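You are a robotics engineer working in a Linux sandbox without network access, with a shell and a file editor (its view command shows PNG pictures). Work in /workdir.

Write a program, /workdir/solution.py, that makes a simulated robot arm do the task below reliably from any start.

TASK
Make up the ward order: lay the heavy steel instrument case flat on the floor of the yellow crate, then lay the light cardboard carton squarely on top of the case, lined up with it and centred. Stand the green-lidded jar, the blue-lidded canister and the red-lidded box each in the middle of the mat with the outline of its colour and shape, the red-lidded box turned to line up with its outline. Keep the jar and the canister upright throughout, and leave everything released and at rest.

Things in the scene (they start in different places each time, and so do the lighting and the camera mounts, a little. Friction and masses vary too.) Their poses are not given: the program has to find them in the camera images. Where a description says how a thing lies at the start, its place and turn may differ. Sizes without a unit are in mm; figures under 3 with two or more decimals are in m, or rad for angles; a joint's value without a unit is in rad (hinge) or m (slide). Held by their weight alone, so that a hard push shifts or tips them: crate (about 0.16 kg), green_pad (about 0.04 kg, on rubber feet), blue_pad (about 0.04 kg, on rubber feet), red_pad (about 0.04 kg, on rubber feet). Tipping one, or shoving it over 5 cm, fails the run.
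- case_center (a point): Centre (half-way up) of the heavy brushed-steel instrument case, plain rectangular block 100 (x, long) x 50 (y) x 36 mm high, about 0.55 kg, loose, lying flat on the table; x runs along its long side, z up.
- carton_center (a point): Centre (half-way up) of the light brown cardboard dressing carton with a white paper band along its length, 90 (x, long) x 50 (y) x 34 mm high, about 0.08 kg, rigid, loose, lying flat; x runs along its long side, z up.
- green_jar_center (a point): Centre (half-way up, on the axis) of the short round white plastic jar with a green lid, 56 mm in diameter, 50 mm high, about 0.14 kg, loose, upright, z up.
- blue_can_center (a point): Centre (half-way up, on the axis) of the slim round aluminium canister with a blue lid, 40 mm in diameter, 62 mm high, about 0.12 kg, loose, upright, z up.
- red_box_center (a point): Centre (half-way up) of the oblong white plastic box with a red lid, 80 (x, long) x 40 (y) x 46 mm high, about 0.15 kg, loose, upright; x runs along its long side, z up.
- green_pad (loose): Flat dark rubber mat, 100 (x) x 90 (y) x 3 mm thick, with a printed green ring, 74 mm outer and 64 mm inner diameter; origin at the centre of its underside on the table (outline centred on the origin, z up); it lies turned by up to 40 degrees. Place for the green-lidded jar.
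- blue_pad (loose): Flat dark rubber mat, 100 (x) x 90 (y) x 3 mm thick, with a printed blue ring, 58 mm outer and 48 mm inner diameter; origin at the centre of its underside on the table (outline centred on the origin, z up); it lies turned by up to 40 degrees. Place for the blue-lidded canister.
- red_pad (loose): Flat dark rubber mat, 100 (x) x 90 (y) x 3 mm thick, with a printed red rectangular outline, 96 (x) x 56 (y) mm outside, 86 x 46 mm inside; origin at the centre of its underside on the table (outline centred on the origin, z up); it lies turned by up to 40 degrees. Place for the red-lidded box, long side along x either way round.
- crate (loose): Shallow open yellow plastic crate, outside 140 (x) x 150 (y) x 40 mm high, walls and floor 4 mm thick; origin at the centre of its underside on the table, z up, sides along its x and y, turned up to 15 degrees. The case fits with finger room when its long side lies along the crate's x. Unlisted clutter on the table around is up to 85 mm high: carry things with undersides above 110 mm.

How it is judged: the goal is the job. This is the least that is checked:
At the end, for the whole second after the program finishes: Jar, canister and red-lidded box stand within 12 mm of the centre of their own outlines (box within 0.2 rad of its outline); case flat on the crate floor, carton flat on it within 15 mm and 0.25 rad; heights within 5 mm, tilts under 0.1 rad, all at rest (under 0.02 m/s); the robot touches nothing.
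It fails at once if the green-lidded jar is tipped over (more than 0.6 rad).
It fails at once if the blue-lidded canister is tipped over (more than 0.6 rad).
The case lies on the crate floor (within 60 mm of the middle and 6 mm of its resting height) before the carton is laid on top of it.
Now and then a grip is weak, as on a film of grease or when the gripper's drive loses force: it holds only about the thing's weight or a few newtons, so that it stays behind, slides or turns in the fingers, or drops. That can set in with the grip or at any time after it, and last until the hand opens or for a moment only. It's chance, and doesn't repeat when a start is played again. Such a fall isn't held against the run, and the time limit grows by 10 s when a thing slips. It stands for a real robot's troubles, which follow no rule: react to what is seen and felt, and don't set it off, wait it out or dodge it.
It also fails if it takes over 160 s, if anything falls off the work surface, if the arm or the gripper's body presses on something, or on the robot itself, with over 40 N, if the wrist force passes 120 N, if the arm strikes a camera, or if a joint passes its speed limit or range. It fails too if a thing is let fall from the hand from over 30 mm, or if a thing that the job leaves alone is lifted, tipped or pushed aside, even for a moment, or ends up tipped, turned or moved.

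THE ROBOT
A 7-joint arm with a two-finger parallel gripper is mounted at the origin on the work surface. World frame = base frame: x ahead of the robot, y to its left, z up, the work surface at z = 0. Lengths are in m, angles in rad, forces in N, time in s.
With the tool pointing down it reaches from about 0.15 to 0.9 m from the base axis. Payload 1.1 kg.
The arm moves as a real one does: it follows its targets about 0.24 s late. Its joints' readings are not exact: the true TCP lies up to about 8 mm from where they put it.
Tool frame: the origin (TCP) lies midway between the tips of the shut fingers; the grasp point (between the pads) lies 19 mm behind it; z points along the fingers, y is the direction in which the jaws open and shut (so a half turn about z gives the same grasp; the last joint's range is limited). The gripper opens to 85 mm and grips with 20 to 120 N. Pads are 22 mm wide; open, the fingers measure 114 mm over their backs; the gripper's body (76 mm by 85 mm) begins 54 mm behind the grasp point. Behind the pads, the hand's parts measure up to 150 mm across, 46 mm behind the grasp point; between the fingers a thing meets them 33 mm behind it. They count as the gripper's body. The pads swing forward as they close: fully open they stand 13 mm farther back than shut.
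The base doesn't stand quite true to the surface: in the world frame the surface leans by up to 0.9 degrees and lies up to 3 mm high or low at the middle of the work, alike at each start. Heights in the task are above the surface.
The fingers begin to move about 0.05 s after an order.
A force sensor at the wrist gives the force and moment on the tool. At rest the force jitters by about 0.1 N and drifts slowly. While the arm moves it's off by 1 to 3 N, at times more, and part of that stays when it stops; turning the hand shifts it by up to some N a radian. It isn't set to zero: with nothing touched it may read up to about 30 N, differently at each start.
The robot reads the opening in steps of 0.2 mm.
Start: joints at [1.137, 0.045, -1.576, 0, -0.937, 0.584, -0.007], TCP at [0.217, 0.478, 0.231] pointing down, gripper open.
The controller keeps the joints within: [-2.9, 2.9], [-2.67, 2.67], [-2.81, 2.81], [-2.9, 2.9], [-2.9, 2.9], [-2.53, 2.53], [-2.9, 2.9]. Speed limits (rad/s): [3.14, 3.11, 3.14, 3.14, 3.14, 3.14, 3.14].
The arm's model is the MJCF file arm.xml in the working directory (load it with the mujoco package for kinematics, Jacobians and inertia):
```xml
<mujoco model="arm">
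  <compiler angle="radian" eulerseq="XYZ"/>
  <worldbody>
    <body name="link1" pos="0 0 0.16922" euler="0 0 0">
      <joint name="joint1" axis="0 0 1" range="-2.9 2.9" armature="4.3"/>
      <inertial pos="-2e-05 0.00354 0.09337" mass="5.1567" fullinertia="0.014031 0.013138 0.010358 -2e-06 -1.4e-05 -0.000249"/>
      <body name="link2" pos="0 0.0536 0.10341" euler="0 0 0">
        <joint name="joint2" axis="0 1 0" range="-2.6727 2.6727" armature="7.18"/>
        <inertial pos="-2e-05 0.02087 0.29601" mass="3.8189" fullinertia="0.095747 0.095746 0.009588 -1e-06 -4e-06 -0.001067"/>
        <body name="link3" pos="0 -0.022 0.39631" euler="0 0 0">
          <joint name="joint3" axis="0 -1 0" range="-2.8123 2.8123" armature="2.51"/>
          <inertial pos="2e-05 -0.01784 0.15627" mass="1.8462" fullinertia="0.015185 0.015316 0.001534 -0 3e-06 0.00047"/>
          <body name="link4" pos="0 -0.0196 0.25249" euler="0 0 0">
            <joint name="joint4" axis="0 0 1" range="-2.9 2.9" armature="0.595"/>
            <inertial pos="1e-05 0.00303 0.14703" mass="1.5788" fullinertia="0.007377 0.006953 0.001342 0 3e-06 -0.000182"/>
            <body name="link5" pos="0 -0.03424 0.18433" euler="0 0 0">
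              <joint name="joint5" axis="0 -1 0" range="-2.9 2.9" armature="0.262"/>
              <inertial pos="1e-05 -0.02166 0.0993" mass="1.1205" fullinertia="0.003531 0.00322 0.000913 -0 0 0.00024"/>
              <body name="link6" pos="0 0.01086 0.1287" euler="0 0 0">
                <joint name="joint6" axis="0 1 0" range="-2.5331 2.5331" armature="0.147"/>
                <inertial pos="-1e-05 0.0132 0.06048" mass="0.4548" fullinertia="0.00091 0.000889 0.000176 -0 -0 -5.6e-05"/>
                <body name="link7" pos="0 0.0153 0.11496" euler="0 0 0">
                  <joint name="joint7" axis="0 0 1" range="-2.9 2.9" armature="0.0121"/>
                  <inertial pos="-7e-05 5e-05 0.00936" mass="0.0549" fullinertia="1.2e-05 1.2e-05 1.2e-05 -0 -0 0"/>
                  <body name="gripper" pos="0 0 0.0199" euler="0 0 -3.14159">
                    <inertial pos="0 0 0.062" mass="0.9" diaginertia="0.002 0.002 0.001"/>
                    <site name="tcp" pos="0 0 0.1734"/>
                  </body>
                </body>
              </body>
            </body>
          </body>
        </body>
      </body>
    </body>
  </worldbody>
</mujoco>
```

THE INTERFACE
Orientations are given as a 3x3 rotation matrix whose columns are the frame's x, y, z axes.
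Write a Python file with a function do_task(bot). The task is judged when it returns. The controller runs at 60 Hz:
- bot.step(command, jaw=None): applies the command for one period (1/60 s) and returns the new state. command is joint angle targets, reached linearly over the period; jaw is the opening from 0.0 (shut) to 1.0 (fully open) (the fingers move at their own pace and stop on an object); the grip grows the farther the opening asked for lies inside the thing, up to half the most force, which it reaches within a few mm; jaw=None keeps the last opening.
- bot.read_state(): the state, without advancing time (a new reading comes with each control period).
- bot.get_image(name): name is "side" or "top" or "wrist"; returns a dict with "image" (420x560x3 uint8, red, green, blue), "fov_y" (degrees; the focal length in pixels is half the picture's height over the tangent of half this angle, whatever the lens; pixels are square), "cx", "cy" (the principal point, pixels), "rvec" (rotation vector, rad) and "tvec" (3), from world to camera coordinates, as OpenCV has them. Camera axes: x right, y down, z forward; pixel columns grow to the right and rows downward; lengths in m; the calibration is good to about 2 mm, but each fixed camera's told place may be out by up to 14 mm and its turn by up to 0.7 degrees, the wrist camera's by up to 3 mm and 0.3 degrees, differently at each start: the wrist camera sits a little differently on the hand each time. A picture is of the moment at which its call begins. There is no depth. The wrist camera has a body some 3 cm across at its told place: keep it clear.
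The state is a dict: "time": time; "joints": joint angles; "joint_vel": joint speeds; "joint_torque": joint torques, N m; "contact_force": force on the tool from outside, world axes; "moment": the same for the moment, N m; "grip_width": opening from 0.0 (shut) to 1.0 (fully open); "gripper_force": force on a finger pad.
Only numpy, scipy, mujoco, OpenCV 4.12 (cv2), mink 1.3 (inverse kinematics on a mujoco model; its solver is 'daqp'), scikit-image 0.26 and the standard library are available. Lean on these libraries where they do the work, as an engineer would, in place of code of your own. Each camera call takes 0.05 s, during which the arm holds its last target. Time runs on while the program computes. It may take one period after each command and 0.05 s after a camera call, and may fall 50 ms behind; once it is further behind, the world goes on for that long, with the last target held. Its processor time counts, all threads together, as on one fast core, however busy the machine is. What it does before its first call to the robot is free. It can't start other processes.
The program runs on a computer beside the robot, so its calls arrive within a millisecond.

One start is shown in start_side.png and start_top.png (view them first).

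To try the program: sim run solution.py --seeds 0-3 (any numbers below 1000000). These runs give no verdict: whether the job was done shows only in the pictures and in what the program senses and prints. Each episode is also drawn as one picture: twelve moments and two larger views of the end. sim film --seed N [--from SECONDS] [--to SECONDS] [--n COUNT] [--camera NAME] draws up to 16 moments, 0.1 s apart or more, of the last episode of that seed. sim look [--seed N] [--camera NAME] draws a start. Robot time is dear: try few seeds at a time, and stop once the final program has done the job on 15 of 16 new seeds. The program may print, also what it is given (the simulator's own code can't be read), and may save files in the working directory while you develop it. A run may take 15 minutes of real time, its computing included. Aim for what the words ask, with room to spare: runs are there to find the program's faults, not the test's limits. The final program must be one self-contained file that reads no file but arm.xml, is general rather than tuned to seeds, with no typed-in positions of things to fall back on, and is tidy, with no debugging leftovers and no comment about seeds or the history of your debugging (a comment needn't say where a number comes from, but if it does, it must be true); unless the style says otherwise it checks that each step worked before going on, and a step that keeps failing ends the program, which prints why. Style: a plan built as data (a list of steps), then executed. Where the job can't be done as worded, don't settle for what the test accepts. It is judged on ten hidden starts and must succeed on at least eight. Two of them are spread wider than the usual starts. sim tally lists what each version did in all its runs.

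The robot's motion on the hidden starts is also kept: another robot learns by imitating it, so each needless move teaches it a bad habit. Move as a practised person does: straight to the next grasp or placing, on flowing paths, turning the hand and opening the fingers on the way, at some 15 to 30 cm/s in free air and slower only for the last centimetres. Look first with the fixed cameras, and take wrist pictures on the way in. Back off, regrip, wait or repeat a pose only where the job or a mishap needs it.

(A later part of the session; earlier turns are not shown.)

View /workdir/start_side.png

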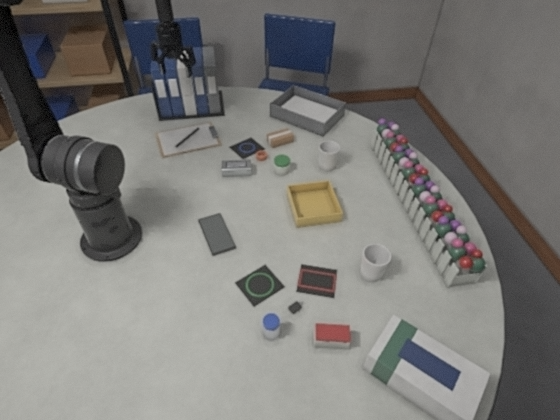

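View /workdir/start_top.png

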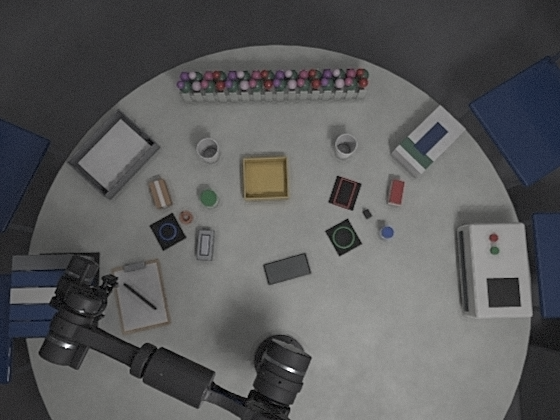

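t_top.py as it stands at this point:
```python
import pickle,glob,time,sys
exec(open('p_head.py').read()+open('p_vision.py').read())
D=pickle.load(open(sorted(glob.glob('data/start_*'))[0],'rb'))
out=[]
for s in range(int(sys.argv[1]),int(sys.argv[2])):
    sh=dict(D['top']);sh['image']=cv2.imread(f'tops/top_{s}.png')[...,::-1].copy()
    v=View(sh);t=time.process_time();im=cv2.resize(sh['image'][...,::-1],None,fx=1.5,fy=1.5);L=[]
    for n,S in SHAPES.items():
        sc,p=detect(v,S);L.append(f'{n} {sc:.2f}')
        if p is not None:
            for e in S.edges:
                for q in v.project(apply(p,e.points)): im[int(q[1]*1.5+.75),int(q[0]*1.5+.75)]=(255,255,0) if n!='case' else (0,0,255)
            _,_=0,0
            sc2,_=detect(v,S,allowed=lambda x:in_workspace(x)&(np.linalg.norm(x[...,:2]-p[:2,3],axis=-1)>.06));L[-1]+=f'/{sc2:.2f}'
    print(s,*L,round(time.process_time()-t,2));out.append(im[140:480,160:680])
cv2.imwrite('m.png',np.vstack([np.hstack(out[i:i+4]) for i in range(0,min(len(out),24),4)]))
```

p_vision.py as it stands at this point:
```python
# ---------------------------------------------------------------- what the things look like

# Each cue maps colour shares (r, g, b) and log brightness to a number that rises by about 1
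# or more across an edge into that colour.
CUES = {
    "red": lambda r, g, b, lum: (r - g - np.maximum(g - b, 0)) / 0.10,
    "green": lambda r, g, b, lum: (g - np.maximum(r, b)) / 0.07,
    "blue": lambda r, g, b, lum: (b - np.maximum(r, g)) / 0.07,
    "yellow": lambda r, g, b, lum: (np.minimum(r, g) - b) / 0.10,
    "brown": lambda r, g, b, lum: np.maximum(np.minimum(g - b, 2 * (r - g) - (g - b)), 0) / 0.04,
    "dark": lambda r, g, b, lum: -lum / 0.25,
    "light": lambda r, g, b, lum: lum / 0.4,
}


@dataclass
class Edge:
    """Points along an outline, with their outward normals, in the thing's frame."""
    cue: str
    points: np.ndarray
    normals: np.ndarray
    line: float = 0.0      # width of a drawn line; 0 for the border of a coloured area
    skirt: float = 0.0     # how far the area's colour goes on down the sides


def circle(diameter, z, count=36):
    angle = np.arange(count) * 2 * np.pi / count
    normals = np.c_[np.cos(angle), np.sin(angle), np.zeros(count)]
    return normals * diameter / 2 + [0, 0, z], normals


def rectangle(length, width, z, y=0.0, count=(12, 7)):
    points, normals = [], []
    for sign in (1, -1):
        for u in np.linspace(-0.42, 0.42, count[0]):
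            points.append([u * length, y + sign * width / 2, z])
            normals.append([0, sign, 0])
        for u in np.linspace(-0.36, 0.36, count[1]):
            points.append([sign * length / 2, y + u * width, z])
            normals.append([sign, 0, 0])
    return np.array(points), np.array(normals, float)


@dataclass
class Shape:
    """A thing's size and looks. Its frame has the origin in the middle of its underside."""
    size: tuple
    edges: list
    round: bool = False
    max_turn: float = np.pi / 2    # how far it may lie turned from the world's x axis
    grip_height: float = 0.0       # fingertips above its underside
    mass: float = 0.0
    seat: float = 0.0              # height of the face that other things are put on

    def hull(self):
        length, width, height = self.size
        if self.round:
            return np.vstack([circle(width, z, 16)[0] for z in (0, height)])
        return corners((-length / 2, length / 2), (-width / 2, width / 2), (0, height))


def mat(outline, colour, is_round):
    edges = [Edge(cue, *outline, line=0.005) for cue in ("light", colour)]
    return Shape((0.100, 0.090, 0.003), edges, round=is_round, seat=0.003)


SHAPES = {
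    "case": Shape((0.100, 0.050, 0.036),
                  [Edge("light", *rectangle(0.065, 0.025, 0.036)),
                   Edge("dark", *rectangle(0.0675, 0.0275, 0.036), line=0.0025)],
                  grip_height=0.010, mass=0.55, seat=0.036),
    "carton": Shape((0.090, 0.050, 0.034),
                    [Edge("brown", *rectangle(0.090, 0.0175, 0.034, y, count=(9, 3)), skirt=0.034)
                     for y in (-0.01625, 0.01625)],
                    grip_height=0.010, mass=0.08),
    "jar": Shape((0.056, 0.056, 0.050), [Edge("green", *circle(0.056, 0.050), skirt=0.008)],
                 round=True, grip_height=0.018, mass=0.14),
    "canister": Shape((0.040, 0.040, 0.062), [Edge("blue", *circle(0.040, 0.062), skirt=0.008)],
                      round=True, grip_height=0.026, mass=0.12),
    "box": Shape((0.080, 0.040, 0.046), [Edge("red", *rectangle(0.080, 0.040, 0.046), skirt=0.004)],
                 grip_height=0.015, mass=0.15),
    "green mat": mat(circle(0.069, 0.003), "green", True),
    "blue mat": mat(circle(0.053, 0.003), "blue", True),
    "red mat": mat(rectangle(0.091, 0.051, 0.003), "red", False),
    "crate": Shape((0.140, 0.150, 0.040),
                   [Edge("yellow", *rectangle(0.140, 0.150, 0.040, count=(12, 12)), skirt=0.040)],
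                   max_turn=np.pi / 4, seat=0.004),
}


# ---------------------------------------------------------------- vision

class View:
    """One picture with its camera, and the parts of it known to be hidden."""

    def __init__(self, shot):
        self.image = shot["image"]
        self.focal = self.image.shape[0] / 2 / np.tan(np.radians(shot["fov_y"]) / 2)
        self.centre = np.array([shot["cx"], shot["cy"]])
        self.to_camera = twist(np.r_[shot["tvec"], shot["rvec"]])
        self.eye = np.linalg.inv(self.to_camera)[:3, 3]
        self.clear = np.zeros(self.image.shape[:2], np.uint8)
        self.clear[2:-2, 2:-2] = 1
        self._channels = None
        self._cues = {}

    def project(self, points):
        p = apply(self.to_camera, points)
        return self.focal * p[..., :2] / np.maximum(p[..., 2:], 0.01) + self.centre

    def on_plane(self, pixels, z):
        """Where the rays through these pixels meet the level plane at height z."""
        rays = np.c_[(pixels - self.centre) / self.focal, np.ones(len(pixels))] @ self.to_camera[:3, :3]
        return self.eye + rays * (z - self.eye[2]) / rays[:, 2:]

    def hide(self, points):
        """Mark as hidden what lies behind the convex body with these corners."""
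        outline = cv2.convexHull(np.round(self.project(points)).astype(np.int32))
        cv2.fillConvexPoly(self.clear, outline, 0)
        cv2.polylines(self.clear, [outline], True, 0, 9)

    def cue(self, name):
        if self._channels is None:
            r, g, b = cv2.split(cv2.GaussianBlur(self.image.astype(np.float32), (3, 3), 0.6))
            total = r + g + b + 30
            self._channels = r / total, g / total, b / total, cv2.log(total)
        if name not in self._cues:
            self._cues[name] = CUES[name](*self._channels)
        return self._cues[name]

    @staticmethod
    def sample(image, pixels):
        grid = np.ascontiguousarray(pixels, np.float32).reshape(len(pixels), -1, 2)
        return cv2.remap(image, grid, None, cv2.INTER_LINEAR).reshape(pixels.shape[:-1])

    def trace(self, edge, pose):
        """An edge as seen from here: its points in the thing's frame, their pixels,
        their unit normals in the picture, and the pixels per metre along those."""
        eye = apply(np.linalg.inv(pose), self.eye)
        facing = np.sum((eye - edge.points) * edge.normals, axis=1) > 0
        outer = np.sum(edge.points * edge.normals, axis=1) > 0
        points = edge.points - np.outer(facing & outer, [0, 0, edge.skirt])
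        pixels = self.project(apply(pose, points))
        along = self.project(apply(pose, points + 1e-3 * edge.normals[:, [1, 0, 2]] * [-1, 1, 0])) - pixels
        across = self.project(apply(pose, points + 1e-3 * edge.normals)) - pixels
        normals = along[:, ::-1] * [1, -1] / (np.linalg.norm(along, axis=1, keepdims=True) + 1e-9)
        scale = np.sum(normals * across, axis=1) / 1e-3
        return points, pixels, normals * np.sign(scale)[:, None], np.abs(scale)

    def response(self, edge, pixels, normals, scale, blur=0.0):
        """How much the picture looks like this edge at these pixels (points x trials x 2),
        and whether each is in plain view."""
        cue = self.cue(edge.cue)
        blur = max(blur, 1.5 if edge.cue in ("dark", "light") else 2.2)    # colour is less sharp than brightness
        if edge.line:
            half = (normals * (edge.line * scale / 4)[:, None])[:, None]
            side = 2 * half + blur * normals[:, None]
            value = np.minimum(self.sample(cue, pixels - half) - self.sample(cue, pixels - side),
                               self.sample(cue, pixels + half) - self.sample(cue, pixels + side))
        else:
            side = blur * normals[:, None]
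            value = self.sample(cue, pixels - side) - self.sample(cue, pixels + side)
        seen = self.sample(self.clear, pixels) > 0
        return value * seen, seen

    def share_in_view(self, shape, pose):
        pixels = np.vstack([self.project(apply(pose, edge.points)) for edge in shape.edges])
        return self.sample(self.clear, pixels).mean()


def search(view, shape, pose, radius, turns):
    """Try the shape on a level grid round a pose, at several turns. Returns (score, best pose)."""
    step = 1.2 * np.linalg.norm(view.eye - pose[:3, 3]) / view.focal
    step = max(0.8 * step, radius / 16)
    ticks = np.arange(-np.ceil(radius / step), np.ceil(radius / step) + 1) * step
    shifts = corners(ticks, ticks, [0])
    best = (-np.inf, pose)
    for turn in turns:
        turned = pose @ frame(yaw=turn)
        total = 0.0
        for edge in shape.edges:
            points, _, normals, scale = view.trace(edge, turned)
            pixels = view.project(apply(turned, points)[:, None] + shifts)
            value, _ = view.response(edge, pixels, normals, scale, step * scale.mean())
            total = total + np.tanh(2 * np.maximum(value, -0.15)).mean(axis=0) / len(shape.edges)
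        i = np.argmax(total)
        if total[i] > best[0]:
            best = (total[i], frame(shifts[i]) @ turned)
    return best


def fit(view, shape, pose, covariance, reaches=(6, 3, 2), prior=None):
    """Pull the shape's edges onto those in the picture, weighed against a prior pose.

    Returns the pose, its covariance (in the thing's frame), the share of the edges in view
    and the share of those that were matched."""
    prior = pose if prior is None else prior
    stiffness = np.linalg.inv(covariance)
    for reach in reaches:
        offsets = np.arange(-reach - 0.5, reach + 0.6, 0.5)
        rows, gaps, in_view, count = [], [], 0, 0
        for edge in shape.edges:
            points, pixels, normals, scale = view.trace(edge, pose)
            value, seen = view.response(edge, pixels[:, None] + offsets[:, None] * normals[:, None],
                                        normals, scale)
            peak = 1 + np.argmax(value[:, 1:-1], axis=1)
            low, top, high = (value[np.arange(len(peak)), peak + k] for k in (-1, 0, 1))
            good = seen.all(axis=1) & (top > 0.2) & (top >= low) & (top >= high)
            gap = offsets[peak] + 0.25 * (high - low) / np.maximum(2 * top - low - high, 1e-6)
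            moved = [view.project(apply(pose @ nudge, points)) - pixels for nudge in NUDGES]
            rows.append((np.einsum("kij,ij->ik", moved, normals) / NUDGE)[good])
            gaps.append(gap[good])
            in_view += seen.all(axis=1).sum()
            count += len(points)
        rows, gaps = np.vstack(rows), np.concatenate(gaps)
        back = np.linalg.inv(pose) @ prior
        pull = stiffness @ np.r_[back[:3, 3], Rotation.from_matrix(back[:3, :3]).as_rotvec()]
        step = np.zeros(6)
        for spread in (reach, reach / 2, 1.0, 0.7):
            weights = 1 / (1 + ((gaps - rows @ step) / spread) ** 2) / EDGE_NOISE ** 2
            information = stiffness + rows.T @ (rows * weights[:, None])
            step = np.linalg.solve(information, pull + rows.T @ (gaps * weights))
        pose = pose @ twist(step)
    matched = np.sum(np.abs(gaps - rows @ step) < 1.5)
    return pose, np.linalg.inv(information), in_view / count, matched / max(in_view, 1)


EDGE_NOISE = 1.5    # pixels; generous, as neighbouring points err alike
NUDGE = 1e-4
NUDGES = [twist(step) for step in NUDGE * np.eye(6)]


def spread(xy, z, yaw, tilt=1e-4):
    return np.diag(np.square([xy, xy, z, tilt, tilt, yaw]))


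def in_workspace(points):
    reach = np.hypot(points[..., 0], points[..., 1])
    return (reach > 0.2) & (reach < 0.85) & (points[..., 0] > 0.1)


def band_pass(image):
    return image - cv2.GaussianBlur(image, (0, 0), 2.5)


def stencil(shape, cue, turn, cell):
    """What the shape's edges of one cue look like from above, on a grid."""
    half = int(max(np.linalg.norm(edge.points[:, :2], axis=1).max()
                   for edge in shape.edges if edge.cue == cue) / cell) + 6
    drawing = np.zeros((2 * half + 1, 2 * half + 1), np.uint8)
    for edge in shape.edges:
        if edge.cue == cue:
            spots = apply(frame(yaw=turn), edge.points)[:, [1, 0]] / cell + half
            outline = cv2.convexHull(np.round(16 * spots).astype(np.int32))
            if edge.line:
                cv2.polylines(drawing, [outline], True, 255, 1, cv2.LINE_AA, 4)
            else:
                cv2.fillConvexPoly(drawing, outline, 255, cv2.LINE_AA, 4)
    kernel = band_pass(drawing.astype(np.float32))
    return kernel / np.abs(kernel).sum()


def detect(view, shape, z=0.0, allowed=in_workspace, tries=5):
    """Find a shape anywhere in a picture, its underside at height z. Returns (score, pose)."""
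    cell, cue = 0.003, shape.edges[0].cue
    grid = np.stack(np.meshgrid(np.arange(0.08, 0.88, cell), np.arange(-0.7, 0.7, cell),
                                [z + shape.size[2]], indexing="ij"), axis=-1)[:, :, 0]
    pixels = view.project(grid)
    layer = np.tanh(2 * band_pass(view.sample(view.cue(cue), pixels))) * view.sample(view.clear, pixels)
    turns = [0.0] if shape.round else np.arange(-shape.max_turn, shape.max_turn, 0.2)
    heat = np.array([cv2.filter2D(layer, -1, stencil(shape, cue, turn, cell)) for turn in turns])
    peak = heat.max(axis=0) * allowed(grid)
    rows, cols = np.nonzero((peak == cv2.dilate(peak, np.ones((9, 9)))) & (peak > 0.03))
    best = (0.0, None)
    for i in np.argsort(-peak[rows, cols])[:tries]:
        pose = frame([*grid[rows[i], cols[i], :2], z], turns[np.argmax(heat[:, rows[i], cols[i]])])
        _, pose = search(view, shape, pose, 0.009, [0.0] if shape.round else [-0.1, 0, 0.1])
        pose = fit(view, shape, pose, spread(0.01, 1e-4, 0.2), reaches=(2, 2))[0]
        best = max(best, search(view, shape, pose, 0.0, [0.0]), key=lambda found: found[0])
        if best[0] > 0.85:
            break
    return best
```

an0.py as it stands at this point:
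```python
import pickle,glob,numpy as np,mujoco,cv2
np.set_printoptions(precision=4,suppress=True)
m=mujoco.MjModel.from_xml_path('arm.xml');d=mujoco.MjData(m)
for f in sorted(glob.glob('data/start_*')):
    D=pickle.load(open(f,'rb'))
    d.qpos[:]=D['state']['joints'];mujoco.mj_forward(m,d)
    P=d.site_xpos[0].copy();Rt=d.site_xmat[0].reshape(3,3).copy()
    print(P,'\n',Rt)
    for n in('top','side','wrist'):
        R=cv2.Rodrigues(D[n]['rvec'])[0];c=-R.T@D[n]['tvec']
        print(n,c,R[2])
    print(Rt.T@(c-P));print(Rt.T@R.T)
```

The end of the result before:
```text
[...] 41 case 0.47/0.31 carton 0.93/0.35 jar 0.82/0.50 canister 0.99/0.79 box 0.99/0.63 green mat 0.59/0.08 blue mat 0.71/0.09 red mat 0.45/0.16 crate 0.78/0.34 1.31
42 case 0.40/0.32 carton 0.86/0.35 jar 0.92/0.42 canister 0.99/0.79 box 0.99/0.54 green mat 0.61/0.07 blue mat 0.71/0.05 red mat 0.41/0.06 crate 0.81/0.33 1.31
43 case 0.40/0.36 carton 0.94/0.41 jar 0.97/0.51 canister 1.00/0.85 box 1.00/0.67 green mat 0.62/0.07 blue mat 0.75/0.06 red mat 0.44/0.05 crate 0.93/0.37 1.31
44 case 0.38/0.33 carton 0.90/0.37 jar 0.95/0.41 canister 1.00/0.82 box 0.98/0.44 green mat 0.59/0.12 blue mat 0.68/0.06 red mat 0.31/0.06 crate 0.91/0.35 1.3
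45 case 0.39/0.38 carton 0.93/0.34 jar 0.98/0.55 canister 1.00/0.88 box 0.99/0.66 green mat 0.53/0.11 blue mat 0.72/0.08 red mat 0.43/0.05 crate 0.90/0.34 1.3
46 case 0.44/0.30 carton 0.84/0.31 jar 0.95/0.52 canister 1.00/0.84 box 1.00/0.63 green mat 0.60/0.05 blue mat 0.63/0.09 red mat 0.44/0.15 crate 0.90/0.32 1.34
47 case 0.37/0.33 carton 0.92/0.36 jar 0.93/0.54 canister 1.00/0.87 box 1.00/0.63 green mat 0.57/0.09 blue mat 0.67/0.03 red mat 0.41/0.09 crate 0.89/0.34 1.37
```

```bash
cd /workdir; python - <<'E'
s=open('p_vision.py').read()
s=s.replace('''[Edge("light", *rectangle(0.065, 0.025, 0.036)),
                   Edge("dark", *rectangle(0.0675, 0.0275, 0.036), line=0.0025)]''','''[Edge("dark", *rectangle(0.0675, 0.0275, 0.036, count=(14, 8)), line=0.0025)]''')
s=s.replace('''def band_pass(image):
    return image - cv2.GaussianBlur(image, (0, 0), 2.5)''','''def band_pass(image, edge):
    return image - cv2.GaussianBlur(image, (0, 0), BP if edge.line else 4.0)''')
s=s.replace('band_pass(drawing.astype(np.float32))','band_pass(drawing.astype(np.float32), shape.edges[0])').replace('np.tanh(2 * band_pass(view.sample(view.cue(cue), pixels)))','np.tanh(GAIN * band_pass(view.sample(view.cue(cue), pixels), shape.edges[0]))')
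s=s.replace('-0.42, 0.42','-0.45, 0.45').replace('-0.36, 0.36','-0.40, 0.40')
s=s.replace('''        if best[0] > 0.85:
            break
''','')
open('p_vision.py','w').write(s)
E
cat > t_case.py <<'E'
import pickle,glob,time,sys
exec(open('p_head.py').read()+open('p_vision.py').read())
D=pickle.load(open(sorted(glob.glob('data/start_*'))[0],'rb'))
V=[]
for s in range(48):
    sh=dict(D['top']);sh['image']=cv2.imread(f'tops/top_{s}.png')[...,::-1].copy();V.append(View(sh))
for BP,GAIN in [(1,4),(1,10),(1.5,4),(1.5,10),(2.5,5)]:
  for tr in (1,6):
    print(BP,GAIN,tr,np.sort([round(detect(v,SHAPES['case'],tries=tr)[0],2) for v in V])[:14])
E
OPENBLAS_NUM_THREADS=1 python t_case.py
```

```text
1 4 1 [0.44 0.59 0.67 0.67 0.7  0.75 0.75 0.76 0.77 0.77 0.79 0.79 0.8  0.8 ]
1 4 6 [0.48 0.59 0.67 0.67 0.7  0.75 0.75 0.76 0.77 0.77 0.79 0.79 0.8  0.8 ]
1 10 1 [0.44 0.59 0.67 0.67 0.7  0.75 0.75 0.76 0.77 0.77 0.79 0.79 0.8  0.8 ]
1 10 6 [0.48 0.59 0.67 0.67 0.7  0.75 0.75 0.76 0.77 0.77 0.79 0.79 0.8  0.8 ]
1.5 4 1 [0.44 0.59 0.67 0.67 0.7  0.75 0.75 0.76 0.77 0.77 0.79 0.79 0.8  0.8 ]
1.5 4 6 [0.48 0.59 0.67 0.67 0.7  0.75 0.75 0.76 0.77 0.77 0.79 0.79 0.8  0.8 ]
1.5 10 1 [0.44 0.54 0.59 0.67 0.67 0.7  0.75 0.75 0.76 0.77 0.77 0.79 0.79 0.8 ]
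1.5 10 6 [0.49 0.59 0.67 0.67 0.7  0.75 0.75 0.76 0.77 0.77 0.79 0.79 0.8  0.8 ]
2.5 5 1 [0.44 0.54 0.59 0.67 0.67 0.7  0.75 0.75 0.76 0.77 0.77 0.79 0.79 0.8 ]
2.5 5 6 [0.48 0.59 0.67 0.67 0.7  0.75 0.75 0.76 0.77 0.77 0.79 0.79 0.8  0.8 ]
```

```bash
cd /workdir; for s in $(seq 48 119); do p=$(sim look --seed $s --camera top | awk '{print $2}'); mv $p tops/top_$s.png; done
python - <<'E'
s=open('p_vision.py').read()
s=s.replace('BP if edge.line','1.3 if edge.line').replace('GAIN *','(5 if shape.edges[0].line else 1) *')
s=s.replace('''        best = max(best, search(view, shape, pose, 0.0, [0.0]), key=lambda found: found[0])
''','''        score = np.sqrt(max(search(view, shape, pose, 0.0, [0.0])[0], 0) * peak[rows[i], cols[i]])
        if score > best[0]:
            best = (score, pose)
''').replace('tries=5','tries=3')
open('p_vision.py','w').write(s)
E
cat > t_top2.py <<'E'
import pickle,glob,time,sys
exec(open('p_head.py').read()+open('p_vision.py').read())
D=pickle.load(open(sorted(glob.glob('data/start_*'))[0],'rb'))
R={n:[] for n in SHAPES};T=0
for s in range(120):
    sh=dict(D['top']);sh['image']=cv2.imread(f'tops/top_{s}.png')[...,::-1].copy();v=View(sh)
    for n,S in SHAPES.items():
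        t=time.process_time();sc,p=detect(v,S);T+=time.process_time()-t
        sc2,p2=detect(v,S,allowed=lambda x:in_workspace(x)&(np.linalg.norm(x[...,:2]-p[:2,3],axis=-1)>.07))
        R[n].append((s,sc,sc2,*p[:2,3],np.hypot(*p[:2,3]),yaw_of(p),*(p2[:2,3] if p2 is not None else (0,0))))
np.set_printoptions(precision=2,suppress=True,linewidth=150)
print(T/120)
for n,r in R.items():
    r=np.array(r);print(n,'min',r.min(0)[1:7],'max',r.max(0)[1:7]);print(r[np.argsort(r[:,1]-r[:,2])[:3]])
pickle.dump(R,open('data/R.pkl','wb'))
E
OPENBLAS_NUM_THREADS=1 python t_top2.py
```

```text
Traceback (most recent call last):
  File "/workdir/t_top2.py", line 9, in <module>
    sc2,p2=detect(v,S,allowed=lambda x:in_workspace(x)&(np.linalg.norm(x[...,:2]-p[:2,3],axis=-1)>.07))
           ~~~~~~^^^^^^^^^^^^^^^^^^^^^^^^^^^^^^^^^^^^^^^^^^^^^^^^^^^^^^^^^^^^^^^^^^^^^^^^^^^^^^^^^^^^^^
  File "<string>", line 327, in detect
  File "/workdir/t_top2.py", line 9, in <lambda>
    sc2,p2=detect(v,S,allowed=lambda x:in_workspace(x)&(np.linalg.norm(x[...,:2]-p[:2,3],axis=-1)>.07))
                                                                                 ~^^^^^^
TypeError: 'NoneType' object is not subscriptable
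```

```bash
cd /workdir; sed -i 's/^        sc2,p2=/        if p is None: print("none",s,n);continue\n        sc2,p2=/' t_top2.py; OPENBLAS_NUM_THREADS=1 python t_top2.py
```

```text
none 71 red mat
0.5937046330666684
case min [ 0.48  0.26  0.26 -0.52  0.38 -1.62] max [0.83 0.53 0.66 0.53 0.72 1.45]
[[ 42.     0.48   0.41   0.46  -0.31   0.56   0.01   0.32   0.09]
 [ 88.     0.48   0.4    0.52   0.47   0.7    0.35   0.32  -0.08]
 [113.     0.55   0.46   0.51   0.39   0.64  -0.82   0.29   0.05]]
carton min [ 0.25  0.    0.3  -0.48  0.41 -1.63] max [0.48 0.17 0.67 0.53 0.74 1.48]
[[ 83.     0.26   0.09   0.62  -0.22   0.66   1.19   0.6   -0.28]
 [108.     0.31   0.13   0.44  -0.16   0.47  -1.27   0.13   0.44]
 [115.     0.27   0.09   0.54   0.5    0.74  -0.58   0.57   0.28]]
jar min [ 0.23  0.17  0.29 -0.49  0.43 -0.  ] max [0.43 0.31 0.67 0.53 0.74 0.  ]
[[41.    0.23  0.28  0.41  0.19  0.45 -0.    0.52 -0.38]
 [28.    0.32  0.28  0.54  0.39  0.67  0.    0.35 -0.21]
 [84.    0.31  0.26  0.46  0.17  0.49  0.    0.46  0.46]]
canister min [ 0.36  0.26  0.27 -0.47  0.39  0.  ] max [0.56 0.47 0.67 0.51 0.73 0.  ]
[[13.    0.36  0.36  0.27 -0.29  0.39  0.    0.44  0.44]
 [28.    0.51  0.46  0.41  0.39  0.56  0.    0.33 -0.22]
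 [21.    0.4   0.35  0.58  0.3   0.66  0.    0.68 -0.46]]
box min [ 0.34  0.13  0.24 -0.48  0.4  -1.55] max [0.53 0.3  0.66 0.51 0.75 1.55]
[[ 20.     0.4    0.27   0.55  -0.38   0.67  -0.58   0.29   0.32]
 [ 66.     0.4    0.27   0.62  -0.31   0.7   -1.15   0.36   0.29]
 [108.     0.46   0.29   0.62   0.18   0.64   0.16   0.54  -0.19]]
green mat min [ 0.47  0.07  0.28 -0.48  0.41 -0.  ] max [0.65 0.23 0.67 0.52 0.75 0.  ]
[[ 33.     0.54   0.22   0.48  -0.48   0.68  -0.     0.71   0.26]
 [ 94.     0.54   0.23   0.35  -0.38   0.52   0.     0.7    0.28]
 [116.     0.47   0.13   0.42  -0.37   0.55  -0.     0.26   0.59]]
blue mat min [ 0.44  0.    0.3  -0.52  0.42 -0.  ] max [0.63 0.18 0.69 0.54 0.73 0.  ]
[[32.    0.54  0.18  0.39  0.33  0.51  0.    0.39  0.45]
 [72.    0.51  0.13  0.45  0.34  0.56  0.    0.22  0.64]
 [86.    0.44  0.07  0.55  0.16  0.58  0.    0.56 -0.34]]
red mat min [ 0.08  0.    0.28 -0.48  0.41 -1.  ] max [0.4  0.31 0.68 0.54 0.73 0.68]
[[115.     0.08   0.27   0.38  -0.38   0.54   0.08   0.46   0.3 ]
 [  6.     0.15   0.31   0.64   0.33   0.72   0.64   0.36   0.33]
 [ 14.     0.34   0.22   0.52   0.51   0.73  -0.26   0.63   0.22]]
crate min [ 0.21  0.    0.41 -0.12  0.42 -0.28] max [0.39 0.15 0.72 0.15 0.72 0.25]
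[[70.    0.27  0.11  0.51  0.07  0.52  0.05  0.52 -0.  ]
 [21.    0.27  0.1   0.61 -0.06  0.62 -0.2   0.65 -0.57]
 [68.    0.3   0.13  0.62 -0.04  0.62  0.07  0.63 -0.1 ]]
```

```bash
cd /workdir; python - <<'E'
s=open('p_vision.py').read()
s=s.replace('''    edges: list
''','''    edges: list
    fill: str = None               # cue that covers most of its top
''')
s=s.replace('edges, round=is_round','edges, "dark", round=is_round')
s=s.replace('for y in (-0.01625, 0.01625)],','for y in (-0.01625, 0.01625)], "brown",')
s=s.replace('circle(0.056, 0.050), skirt=0.008)],','circle(0.056, 0.050), skirt=0.008)], "green",').replace('circle(0.040, 0.062), skirt=0.008)],','circle(0.040, 0.062), skirt=0.008)], "blue",').replace('skirt=0.004)],','skirt=0.004)], "red",').replace('skirt=0.040)],','skirt=0.040)], "yellow",')
s=s.replace('''    peak = heat.max(axis=0) * allowed(grid)
''','''    peak = heat.max(axis=0) * allowed(grid)
    if shape.fill:
        fill = view.sample(view.cue(shape.fill), pixels)
        fill = np.clip(fill - np.median(view.cue(shape.fill)[::4, ::4]) * (shape.fill == "dark") - (shape.fill == "dark") * 1.0, 0, 1)
        peak *= cv2.blur(fill, (int(0.7 * shape.size[1] / cell),) * 2)
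''').replace('(peak > 0.03)','(peak > 0.01)')
s=s.replace('total = r + g + b + 30','total = r + g + b + 45')
open('p_vision.py','w').write(s)
E
OPENBLAS_NUM_THREADS=1 python t_top2.py
```

```text
none 21 red mat
none 34 red mat
none 98 red mat
0.6071685167499995
case min [ 0.46  0.26  0.26 -0.52  0.38 -1.62] max [0.82 0.52 0.66 0.53 0.72 1.45]
[[ 42.     0.46   0.4    0.46  -0.31   0.56   0.01   0.32   0.09]
 [ 88.     0.47   0.39   0.52   0.47   0.7    0.35   0.32  -0.08]
 [113.     0.54   0.45   0.51   0.39   0.64  -0.82   0.29   0.05]]
carton min [ 0.12  0.    0.3  -0.48  0.41 -1.63] max [0.36 0.1  0.67 0.53 0.74 1.48]
[[115.     0.13   0.04   0.54   0.5    0.74  -0.58   0.53   0.26]
 [100.     0.12   0.     0.64   0.31   0.71   1.37   0.     0.  ]
 [ 83.     0.14   0.     0.62  -0.22   0.66   1.19   0.     0.  ]]
jar min [ 0.2   0.    0.29 -0.49  0.43 -0.  ] max [0.42 0.2  0.67 0.53 0.74 0.  ]
[[41.    0.23  0.1   0.52 -0.38  0.64  0.    0.34 -0.71]
 [25.    0.27  0.12  0.51  0.28  0.58  0.    0.37 -0.71]
 [77.    0.27  0.12  0.49  0.46  0.67  0.    0.31 -0.68]]
canister min [ 0.34  0.19  0.3  -0.47  0.41  0.  ] max [0.55 0.35 0.67 0.51 0.73 0.  ]
[[21.    0.37  0.33  0.58  0.3   0.66  0.    0.68 -0.46]
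 [13.    0.34  0.28  0.44  0.44  0.62  0.    0.69 -0.48]
 [71.    0.34  0.24  0.52 -0.22  0.56  0.    0.69 -0.5 ]]
box min [ 0.32  0.    0.24 -0.48  0.4  -1.55] max [0.52 0.18 0.66 0.51 0.75 1.56]
[[86.    0.32  0.11  0.3   0.35  0.46 -0.17  0.34 -0.71]
 [20.    0.39  0.17  0.55 -0.38  0.67 -0.58  0.29  0.32]
 [66.    0.39  0.16  0.62 -0.31  0.7  -1.15  0.36  0.29]]
green mat min [ 0.11  0.    0.28 -0.48  0.41 -0.  ] max [0.62 0.15 0.67 0.71 0.78 0.  ]
[[ 20.     0.11   0.08   0.33   0.71   0.78  -0.     0.19   0.66]
 [ 34.     0.3    0.08   0.4   -0.44   0.6    0.     0.11   0.7 ]
 [116.     0.3    0.04   0.42  -0.37   0.55  -0.     0.09   0.7 ]]
blue mat min [ 0.05  0.    0.3  -0.52  0.42 -0.  ] max [0.62 0.14 0.69 0.54 0.73 0.  ]
[[20.    0.05  0.07  0.35  0.35  0.49 -0.    0.25  0.67]
 [72.    0.33  0.13  0.45  0.34  0.56  0.    0.22  0.64]
 [71.    0.31  0.1   0.41  0.38  0.56  0.    0.24  0.59]]
red mat min [ 0.07  0.    0.23 -0.48  0.41 -0.7 ] max [0.39 0.25 0.68 0.66 0.73 1.18]
[[ 99.     0.12   0.25   0.23   0.65   0.69  -0.19   0.59   0.28]
 [115.     0.07   0.08   0.38  -0.38   0.54   0.08   0.49  -0.19]
 [ 71.     0.1    0.08   0.25   0.62   0.67   1.18   0.12   0.66]]
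crate min [ 0.18  0.    0.41 -0.12  0.42 -0.28] max [0.38 0.11 0.72 0.15 0.73 0.25]
[[41.    0.22  0.07  0.53  0.03  0.53  0.13  0.54 -0.03]
 [83.    0.21  0.05  0.58 -0.04  0.58 -0.11  0.58 -0.1 ]
 [70.    0.25  0.07  0.51  0.07  0.52  0.05  0.52 -0.  ]]
```

```bash
cd /workdir; python - <<'E'
s=open('p_vision.py').read()
i=s.index('def band_pass(')
s=s[:i]+'''def band_pass(image, edge):
    return image - cv2.GaussianBlur(image, (0, 0), 1.5 if edge.line else 4.0)


def stencil(edges, turn, cell):
    """What these edges look like from above, as a filter for a grid of this cell size."""
    half = int(max(np.linalg.norm(edge.points[:, :2], axis=1).max() for edge in edges) / cell) + 7
    drawing = np.zeros((2 * half + 1, 2 * half + 1), np.uint8)
    for edge in edges:
        spots = apply(frame(yaw=turn), edge.points)[:, [1, 0]] / cell + half
        outline = cv2.convexHull(np.round(16 * spots).astype(np.int32))
        if edge.line:
            cv2.polylines(drawing, [outline], True, 255, 1, cv2.LINE_AA, 4)
        else:
            cv2.fillConvexPoly(drawing, outline, 255, cv2.LINE_AA, 4)
    kernel = band_pass(drawing.astype(np.float32), edges[0])
    return kernel / np.abs(kernel).sum()


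def table_grid(z):
    """Points CELL apart over the part of the table in reach, at height z."""
    axes = np.arange(0.08, 0.88, CELL), np.arange(-0.7, 0.7, CELL), [z]
    return np.stack(np.meshgrid(*axes, indexing="ij"), axis=-1)[:, :, 0]


def detect(view, shape, z=0.0, allowed=in_workspace, tries=3):
    """Find a shape anywhere in a picture, its underside at height z. Returns (score, pose)."""
    first = shape.edges[0]
    grid = table_grid(z + shape.size[2])
    pixels = view.project(grid)
    clear = view.sample(view.clear, pixels)
    layer = band_pass(view.sample(view.cue(first.cue), pixels), first)
    layer = np.tanh((4 if first.line else 1) * layer) * clear
    turns = [0.0] if shape.round else np.arange(-shape.max_turn, shape.max_turn, 0.2)
    edges = [edge for edge in shape.edges if edge.cue == first.cue]
    heat = np.array([cv2.filter2D(layer, -1, stencil(edges, turn, CELL)) for turn in turns])
    peak = heat.max(axis=0) * allowed(grid)
    if shape.fill:
        fill = view.sample(view.cue(shape.fill), pixels)
        fill = np.clip(fill - np.median(fill[(clear > 0) & in_workspace(grid)][::7]), 0, 1)
        peak *= cv2.blur(fill, (int(0.7 * shape.size[1] / CELL),) * 2)
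    rows, cols = np.nonzero((peak == cv2.dilate(peak, np.ones((9, 9)))) & (peak > 0.01))
    best = (0.0, None)
    for i in np.argsort(-peak[rows, cols])[:tries]:
        pose = frame([*grid[rows[i], cols[i], :2], z], turns[np.argmax(heat[:, rows[i], cols[i]])])
        _, pose = search(view, shape, pose, 0.009, [0.0] if shape.round else [-0.1, 0, 0.1])
        pose = fit(view, shape, pose, spread(0.01, 1e-4, 0.2), reaches=(2, 2))[0]
        score = search(view, shape, pose, 0.0, [0.0])[0] * np.sqrt(peak[rows[i], cols[i]])
        if score > best[0]:
            best = (score, pose)
    return best


'''
s=s.replace('NUDGE = 1e-4','CELL = 0.003\nNUDGE = 1e-4').replace('reach < 0.85','reach < 0.82')
s=s.replace('''    edges = [Edge(cue, *outline, line=0.005) for cue in ("light", colour)]
''','''    edges = [Edge(cue, *outline, line=0.005) for cue in ("light", colour)]
    if not is_round:
        edges.insert(0, Edge("dark", *rectangle(0.100, 0.090, 0.003, count=(9, 9))))
''')
open('p_vision.py','w').write(s)
E
OPENBLAS_NUM_THREADS=1 python t_top2.py;  python -c "
import cv2,numpy as np
ims=[cv2.resize(cv2.imread(f'tops/top_{i}.png')[130:290,110:450],None,fx=2.6,fy=2.6,interpolation=cv2.INTER_CUBIC) for i in (20,21,99,115,71,88)]
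cv2.imwrite('m.png',np.vstack([np.hstack(ims[i:i+2]) for i in (0,2,4)]))"
```

View /workdir/m.png

```text
0.6470207698000018
case min [ 0.23  0.11  0.26 -0.52  0.29 -1.62] max [0.79 0.39 0.66 0.53 0.72 1.45]
[[109.     0.23   0.22   0.29   0.05   0.29   0.43   0.33  -0.06]
 [ 42.     0.29   0.27   0.46  -0.31   0.56   0.01   0.32   0.09]
 [ 88.     0.33   0.24   0.52   0.47   0.7    0.35   0.32  -0.08]]
carton min [ 0.09  0.    0.3  -0.48  0.41 -1.63] max [0.34 0.06 0.67 0.53 0.74 1.48]
[[115.     0.1    0.02   0.54   0.5    0.74  -0.58   0.53   0.26]
 [100.     0.09   0.     0.64   0.31   0.71   1.37   0.     0.  ]
 [ 83.     0.1    0.     0.62  -0.22   0.66   1.19   0.     0.  ]]
jar min [ 0.17  0.    0.29 -0.49  0.43 -0.  ] max [0.41 0.12 0.67 0.53 0.74 0.  ]
[[41.    0.2   0.06  0.52 -0.38  0.64  0.    0.34 -0.71]
 [71.    0.17  0.    0.33 -0.3   0.45  0.    0.    0.  ]
 [21.    0.24  0.07  0.44  0.37  0.57  0.    0.69 -0.42]]
canister min [ 0.31  0.03  0.3  -0.47  0.41  0.  ] max [0.55 0.29 0.67 0.51 0.73 0.  ]
[[21.    0.37  0.29  0.58  0.3   0.66  0.    0.68 -0.46]
 [19.    0.46  0.29  0.5  -0.33  0.6   0.    0.67 -0.46]
 [96.    0.42  0.23  0.46  0.31  0.56  0.    0.66 -0.48]]
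box min [ 0.31  0.    0.24 -0.48  0.4  -1.55] max [0.52 0.16 0.66 0.51 0.75 1.56]
[[20.    0.38  0.14  0.55 -0.38  0.67 -0.58  0.29  0.32]
 [66.    0.38  0.13  0.62 -0.31  0.7  -1.15  0.36  0.29]
 [86.    0.31  0.06  0.3   0.35  0.46 -0.17  0.34 -0.71]]
green mat min [ 0.3   0.01  0.28 -0.48  0.41 -0.  ] max [0.52 0.08 0.67 0.52 0.75 0.  ]
[[116.     0.3    0.04   0.42  -0.37   0.55  -0.     0.26   0.59]
 [ 35.     0.34   0.02   0.51   0.31   0.6   -0.     0.25   0.59]
 [ 20.     0.36   0.04   0.43  -0.37   0.56   0.     0.33   0.71]]
blue mat min [ 0.31  0.    0.3  -0.52  0.42 -0.  ] max [0.54 0.05 0.69 0.54 0.73 0.  ]
[[ 58.     0.31   0.02   0.61   0.35   0.7    0.     0.19   0.63]
 [ 86.     0.31   0.01   0.55   0.16   0.58   0.     0.23   0.6 ]
 [110.     0.33   0.02   0.45  -0.52   0.68   0.     0.53   0.4 ]]
red mat min [ 0.22  0.2   0.17 -0.7   0.4  -1.6 ] max [0.45 0.44 0.68 0.54 0.73 0.68]
[[109.     0.24   0.44   0.52   0.17   0.55  -0.49   0.47   0.5 ]
 [ 36.     0.22   0.42   0.34  -0.37   0.5    0.37   0.52   0.41]
 [ 59.     0.23   0.42   0.64  -0.18   0.66   0.64   0.43   0.29]]
crate min [ 0.15  0.    0.41 -0.12  0.42 -0.28] max [0.37 0.07 0.72 0.15 0.73 0.25]
[[41.    0.18  0.04  0.53  0.03  0.53  0.13  0.54 -0.03]
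 [79.    0.15  0.    0.56  0.08  0.56 -0.27  0.    0.  ]
 [83.    0.19  0.02  0.58 -0.04  0.58 -0.11  0.58 -0.1 ]]
```

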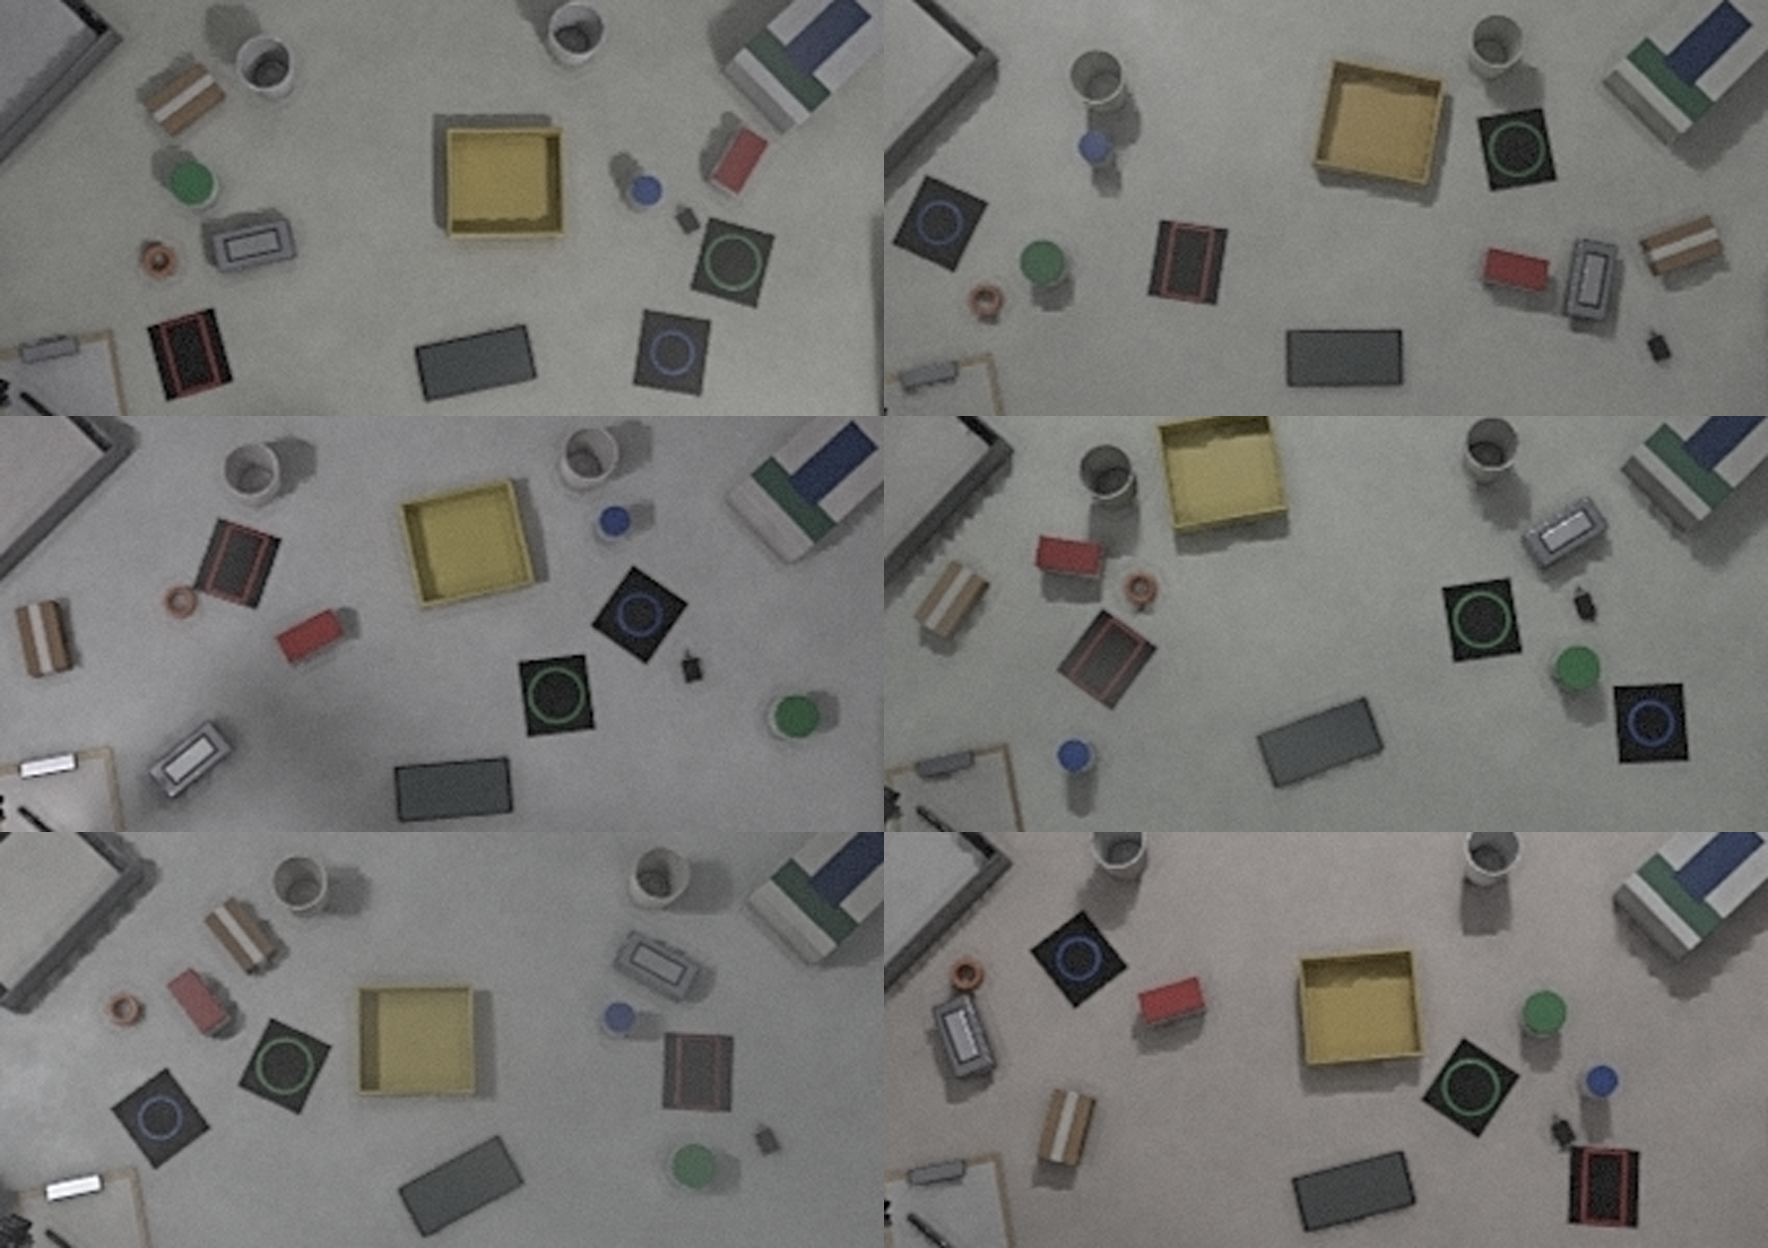

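```bash
cd /workdir; python - <<'E'
s=open('p_vision.py').read()
s=s.replace('''        score = search(view, shape, pose, 0.0, [0.0])[0] * np.sqrt(peak[rows[i], cols[i]])
''','''        score = evidence(view, shape, pose) * np.sqrt(peak[rows[i], cols[i]])
''')
s=s.replace('''def detect(''','''def evidence(view, shape, pose):
    """How well the edges show at this pose, each point counting no more than the one opposite."""
    scores = []
    for edge in shape.edges:
        _, pixels, normals, scale = view.trace(edge, pose)
        trials = pixels[:, None] + np.array([-0.5, 0, 0.5])[:, None] * normals[:, None]
        value = np.tanh(2 * view.response(edge, trials, normals, scale)[0].max(axis=1))
        scores.append(value.reshape(2, -1).min(axis=0).mean())
    return np.mean(scores)


def detect(''')
i=s.index('def mat(');j=s.index('SHAPES = ')
s=s[:i]+'''def mat(edges, is_round=False):
    return Shape((0.100, 0.090, 0.003), edges, "dark", round=is_round, seat=0.003)


def ring_mat(colour, diameter):
    return mat([Edge(cue, *circle(diameter, 0.003), line=0.005) for cue in ("light", colour)], True)


'''+s[j:]
s=s.replace('mat(circle(0.069, 0.003), "green", True)','ring_mat("green", 0.069)').replace('mat(circle(0.053, 0.003), "blue", True)','ring_mat("blue", 0.053)').replace('mat(rectangle(0.091, 0.051, 0.003), "red", False)','''mat([Edge("red", *rectangle(0.091, 0.051, 0.003), line=0.005),
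                    Edge("dark", *rectangle(0.100, 0.090, 0.003, count=(9, 9)))])''')
s=s.replace('''    return image - cv2.GaussianBlur(image, (0, 0), 1.5 if edge.line else 4.0)''','''    return image - cv2.GaussianBlur(image, (0, 0), 1.5 if edge.line and edge.cue in SHARP_CUES else 4.0)''').replace('edge.cue in ("dark", "light") else 2.2)    # colour is less sharp than brightness','edge.cue in SHARP_CUES else 2.2)')
s=s.replace('''

@dataclass
class Edge''','''SHARP_CUES = ("dark", "light")    # the cameras blur colour more than brightness


@dataclass
class Edge''')
open('p_vision.py','w').write(s)
E
OPENBLAS_NUM_THREADS=1 python t_top2.py;  python -c "
import cv2,numpy as np
ims=[cv2.resize(cv2.imread(f'tops/top_{i}.png')[130:290,110:450],None,fx=3.6,fy=3.6,interpolation=cv2.INTER_CUBIC) for i in (109,42)]
cv2.imwrite('m.png',np.vstack(ims))"
```

View /workdir/m.png

```text
0.633703982091666
case min [ 0.11  0.    0.26 -0.52  0.29 -1.62] max [0.79 0.28 0.66 0.53 0.72 1.45]
[[ 88.     0.18   0.15   0.52   0.47   0.7    0.35   0.29   0.03]
 [ 81.     0.35   0.28   0.53   0.39   0.66   0.81   0.14   0.66]
 [109.     0.11   0.     0.29   0.05   0.29   0.43   0.     0.  ]]
carton min [ 0.09  0.    0.3  -0.48  0.41 -1.63] max [0.33 0.05 0.67 0.53 0.74 1.48]
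[[100.     0.09   0.     0.64   0.31   0.71   1.37   0.     0.  ]
 [ 83.     0.09   0.     0.62  -0.22   0.66   1.19   0.     0.  ]
 [115.     0.1    0.01   0.54   0.5    0.74  -0.58   0.53   0.26]]
jar min [ 0.17  0.    0.29 -0.49  0.43 -0.  ] max [0.41 0.05 0.67 0.53 0.74 0.  ]
[[71.    0.17  0.    0.33 -0.3   0.45  0.    0.    0.  ]
 [21.    0.24  0.04  0.44  0.37  0.57  0.    0.69 -0.42]
 [41.    0.2   0.    0.52 -0.38  0.64  0.    0.34 -0.71]]
canister min [ 0.31  0.    0.3  -0.47  0.41  0.  ] max [0.55 0.22 0.67 0.51 0.73 0.  ]
[[21.    0.36  0.22  0.58  0.3   0.66  0.    0.68 -0.46]
 [19.    0.45  0.22  0.5  -0.33  0.6   0.    0.67 -0.46]
 [98.    0.36  0.12  0.48 -0.23  0.53  0.    0.67 -0.48]]
box min [ 0.3   0.    0.24 -0.48  0.4  -1.55] max [0.52 0.11 0.66 0.51 0.75 1.56]
[[86.    0.3   0.04  0.3   0.35  0.46 -0.17  0.34 -0.71]
 [20.    0.38  0.08  0.55 -0.38  0.67 -0.58  0.29  0.32]
 [66.    0.38  0.08  0.62 -0.31  0.7  -1.15  0.36  0.29]]
green mat min [ 0.28  0.    0.28 -0.48  0.41 -0.  ] max [0.5  0.06 0.67 0.52 0.75 0.  ]
[[116.     0.28   0.     0.42  -0.37   0.55  -0.     0.     0.  ]
 [ 35.     0.33   0.     0.51   0.31   0.6   -0.     0.     0.  ]
 [ 83.     0.34   0.     0.59   0.25   0.64   0.     0.     0.  ]]
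blue mat min [ 0.3   0.    0.3  -0.52  0.42 -0.  ] max [0.53 0.03 0.69 0.54 0.73 0.  ]
[[ 86.     0.3    0.     0.55   0.16   0.58   0.     0.     0.  ]
 [ 58.     0.31   0.01   0.61   0.35   0.7    0.     0.19   0.63]
 [110.     0.32   0.     0.45  -0.52   0.68   0.     0.     0.  ]]
red mat min [ 0.2   0.    0.28 -0.48  0.4  -0.7 ] max [0.47 0.12 0.68 0.54 0.73 0.68]
[[24.    0.24  0.11  0.5   0.46  0.68  0.25  0.41  0.18]
 [32.    0.2   0.02  0.42  0.45  0.62  0.25  0.67  0.27]
 [78.    0.26  0.04  0.5   0.48  0.69  0.39  0.41 -0.21]]
crate min [ 0.14  0.    0.41 -0.12  0.42 -0.28] max [0.35 0.05 0.72 0.15 0.73 0.25]
[[79.    0.14  0.    0.56  0.08  0.56 -0.27  0.    0.  ]
 [41.    0.17  0.03  0.53  0.03  0.53  0.13  0.54 -0.03]
 [83.    0.18  0.02  0.58 -0.04  0.58 -0.11  0.58 -0.1 ]]
```

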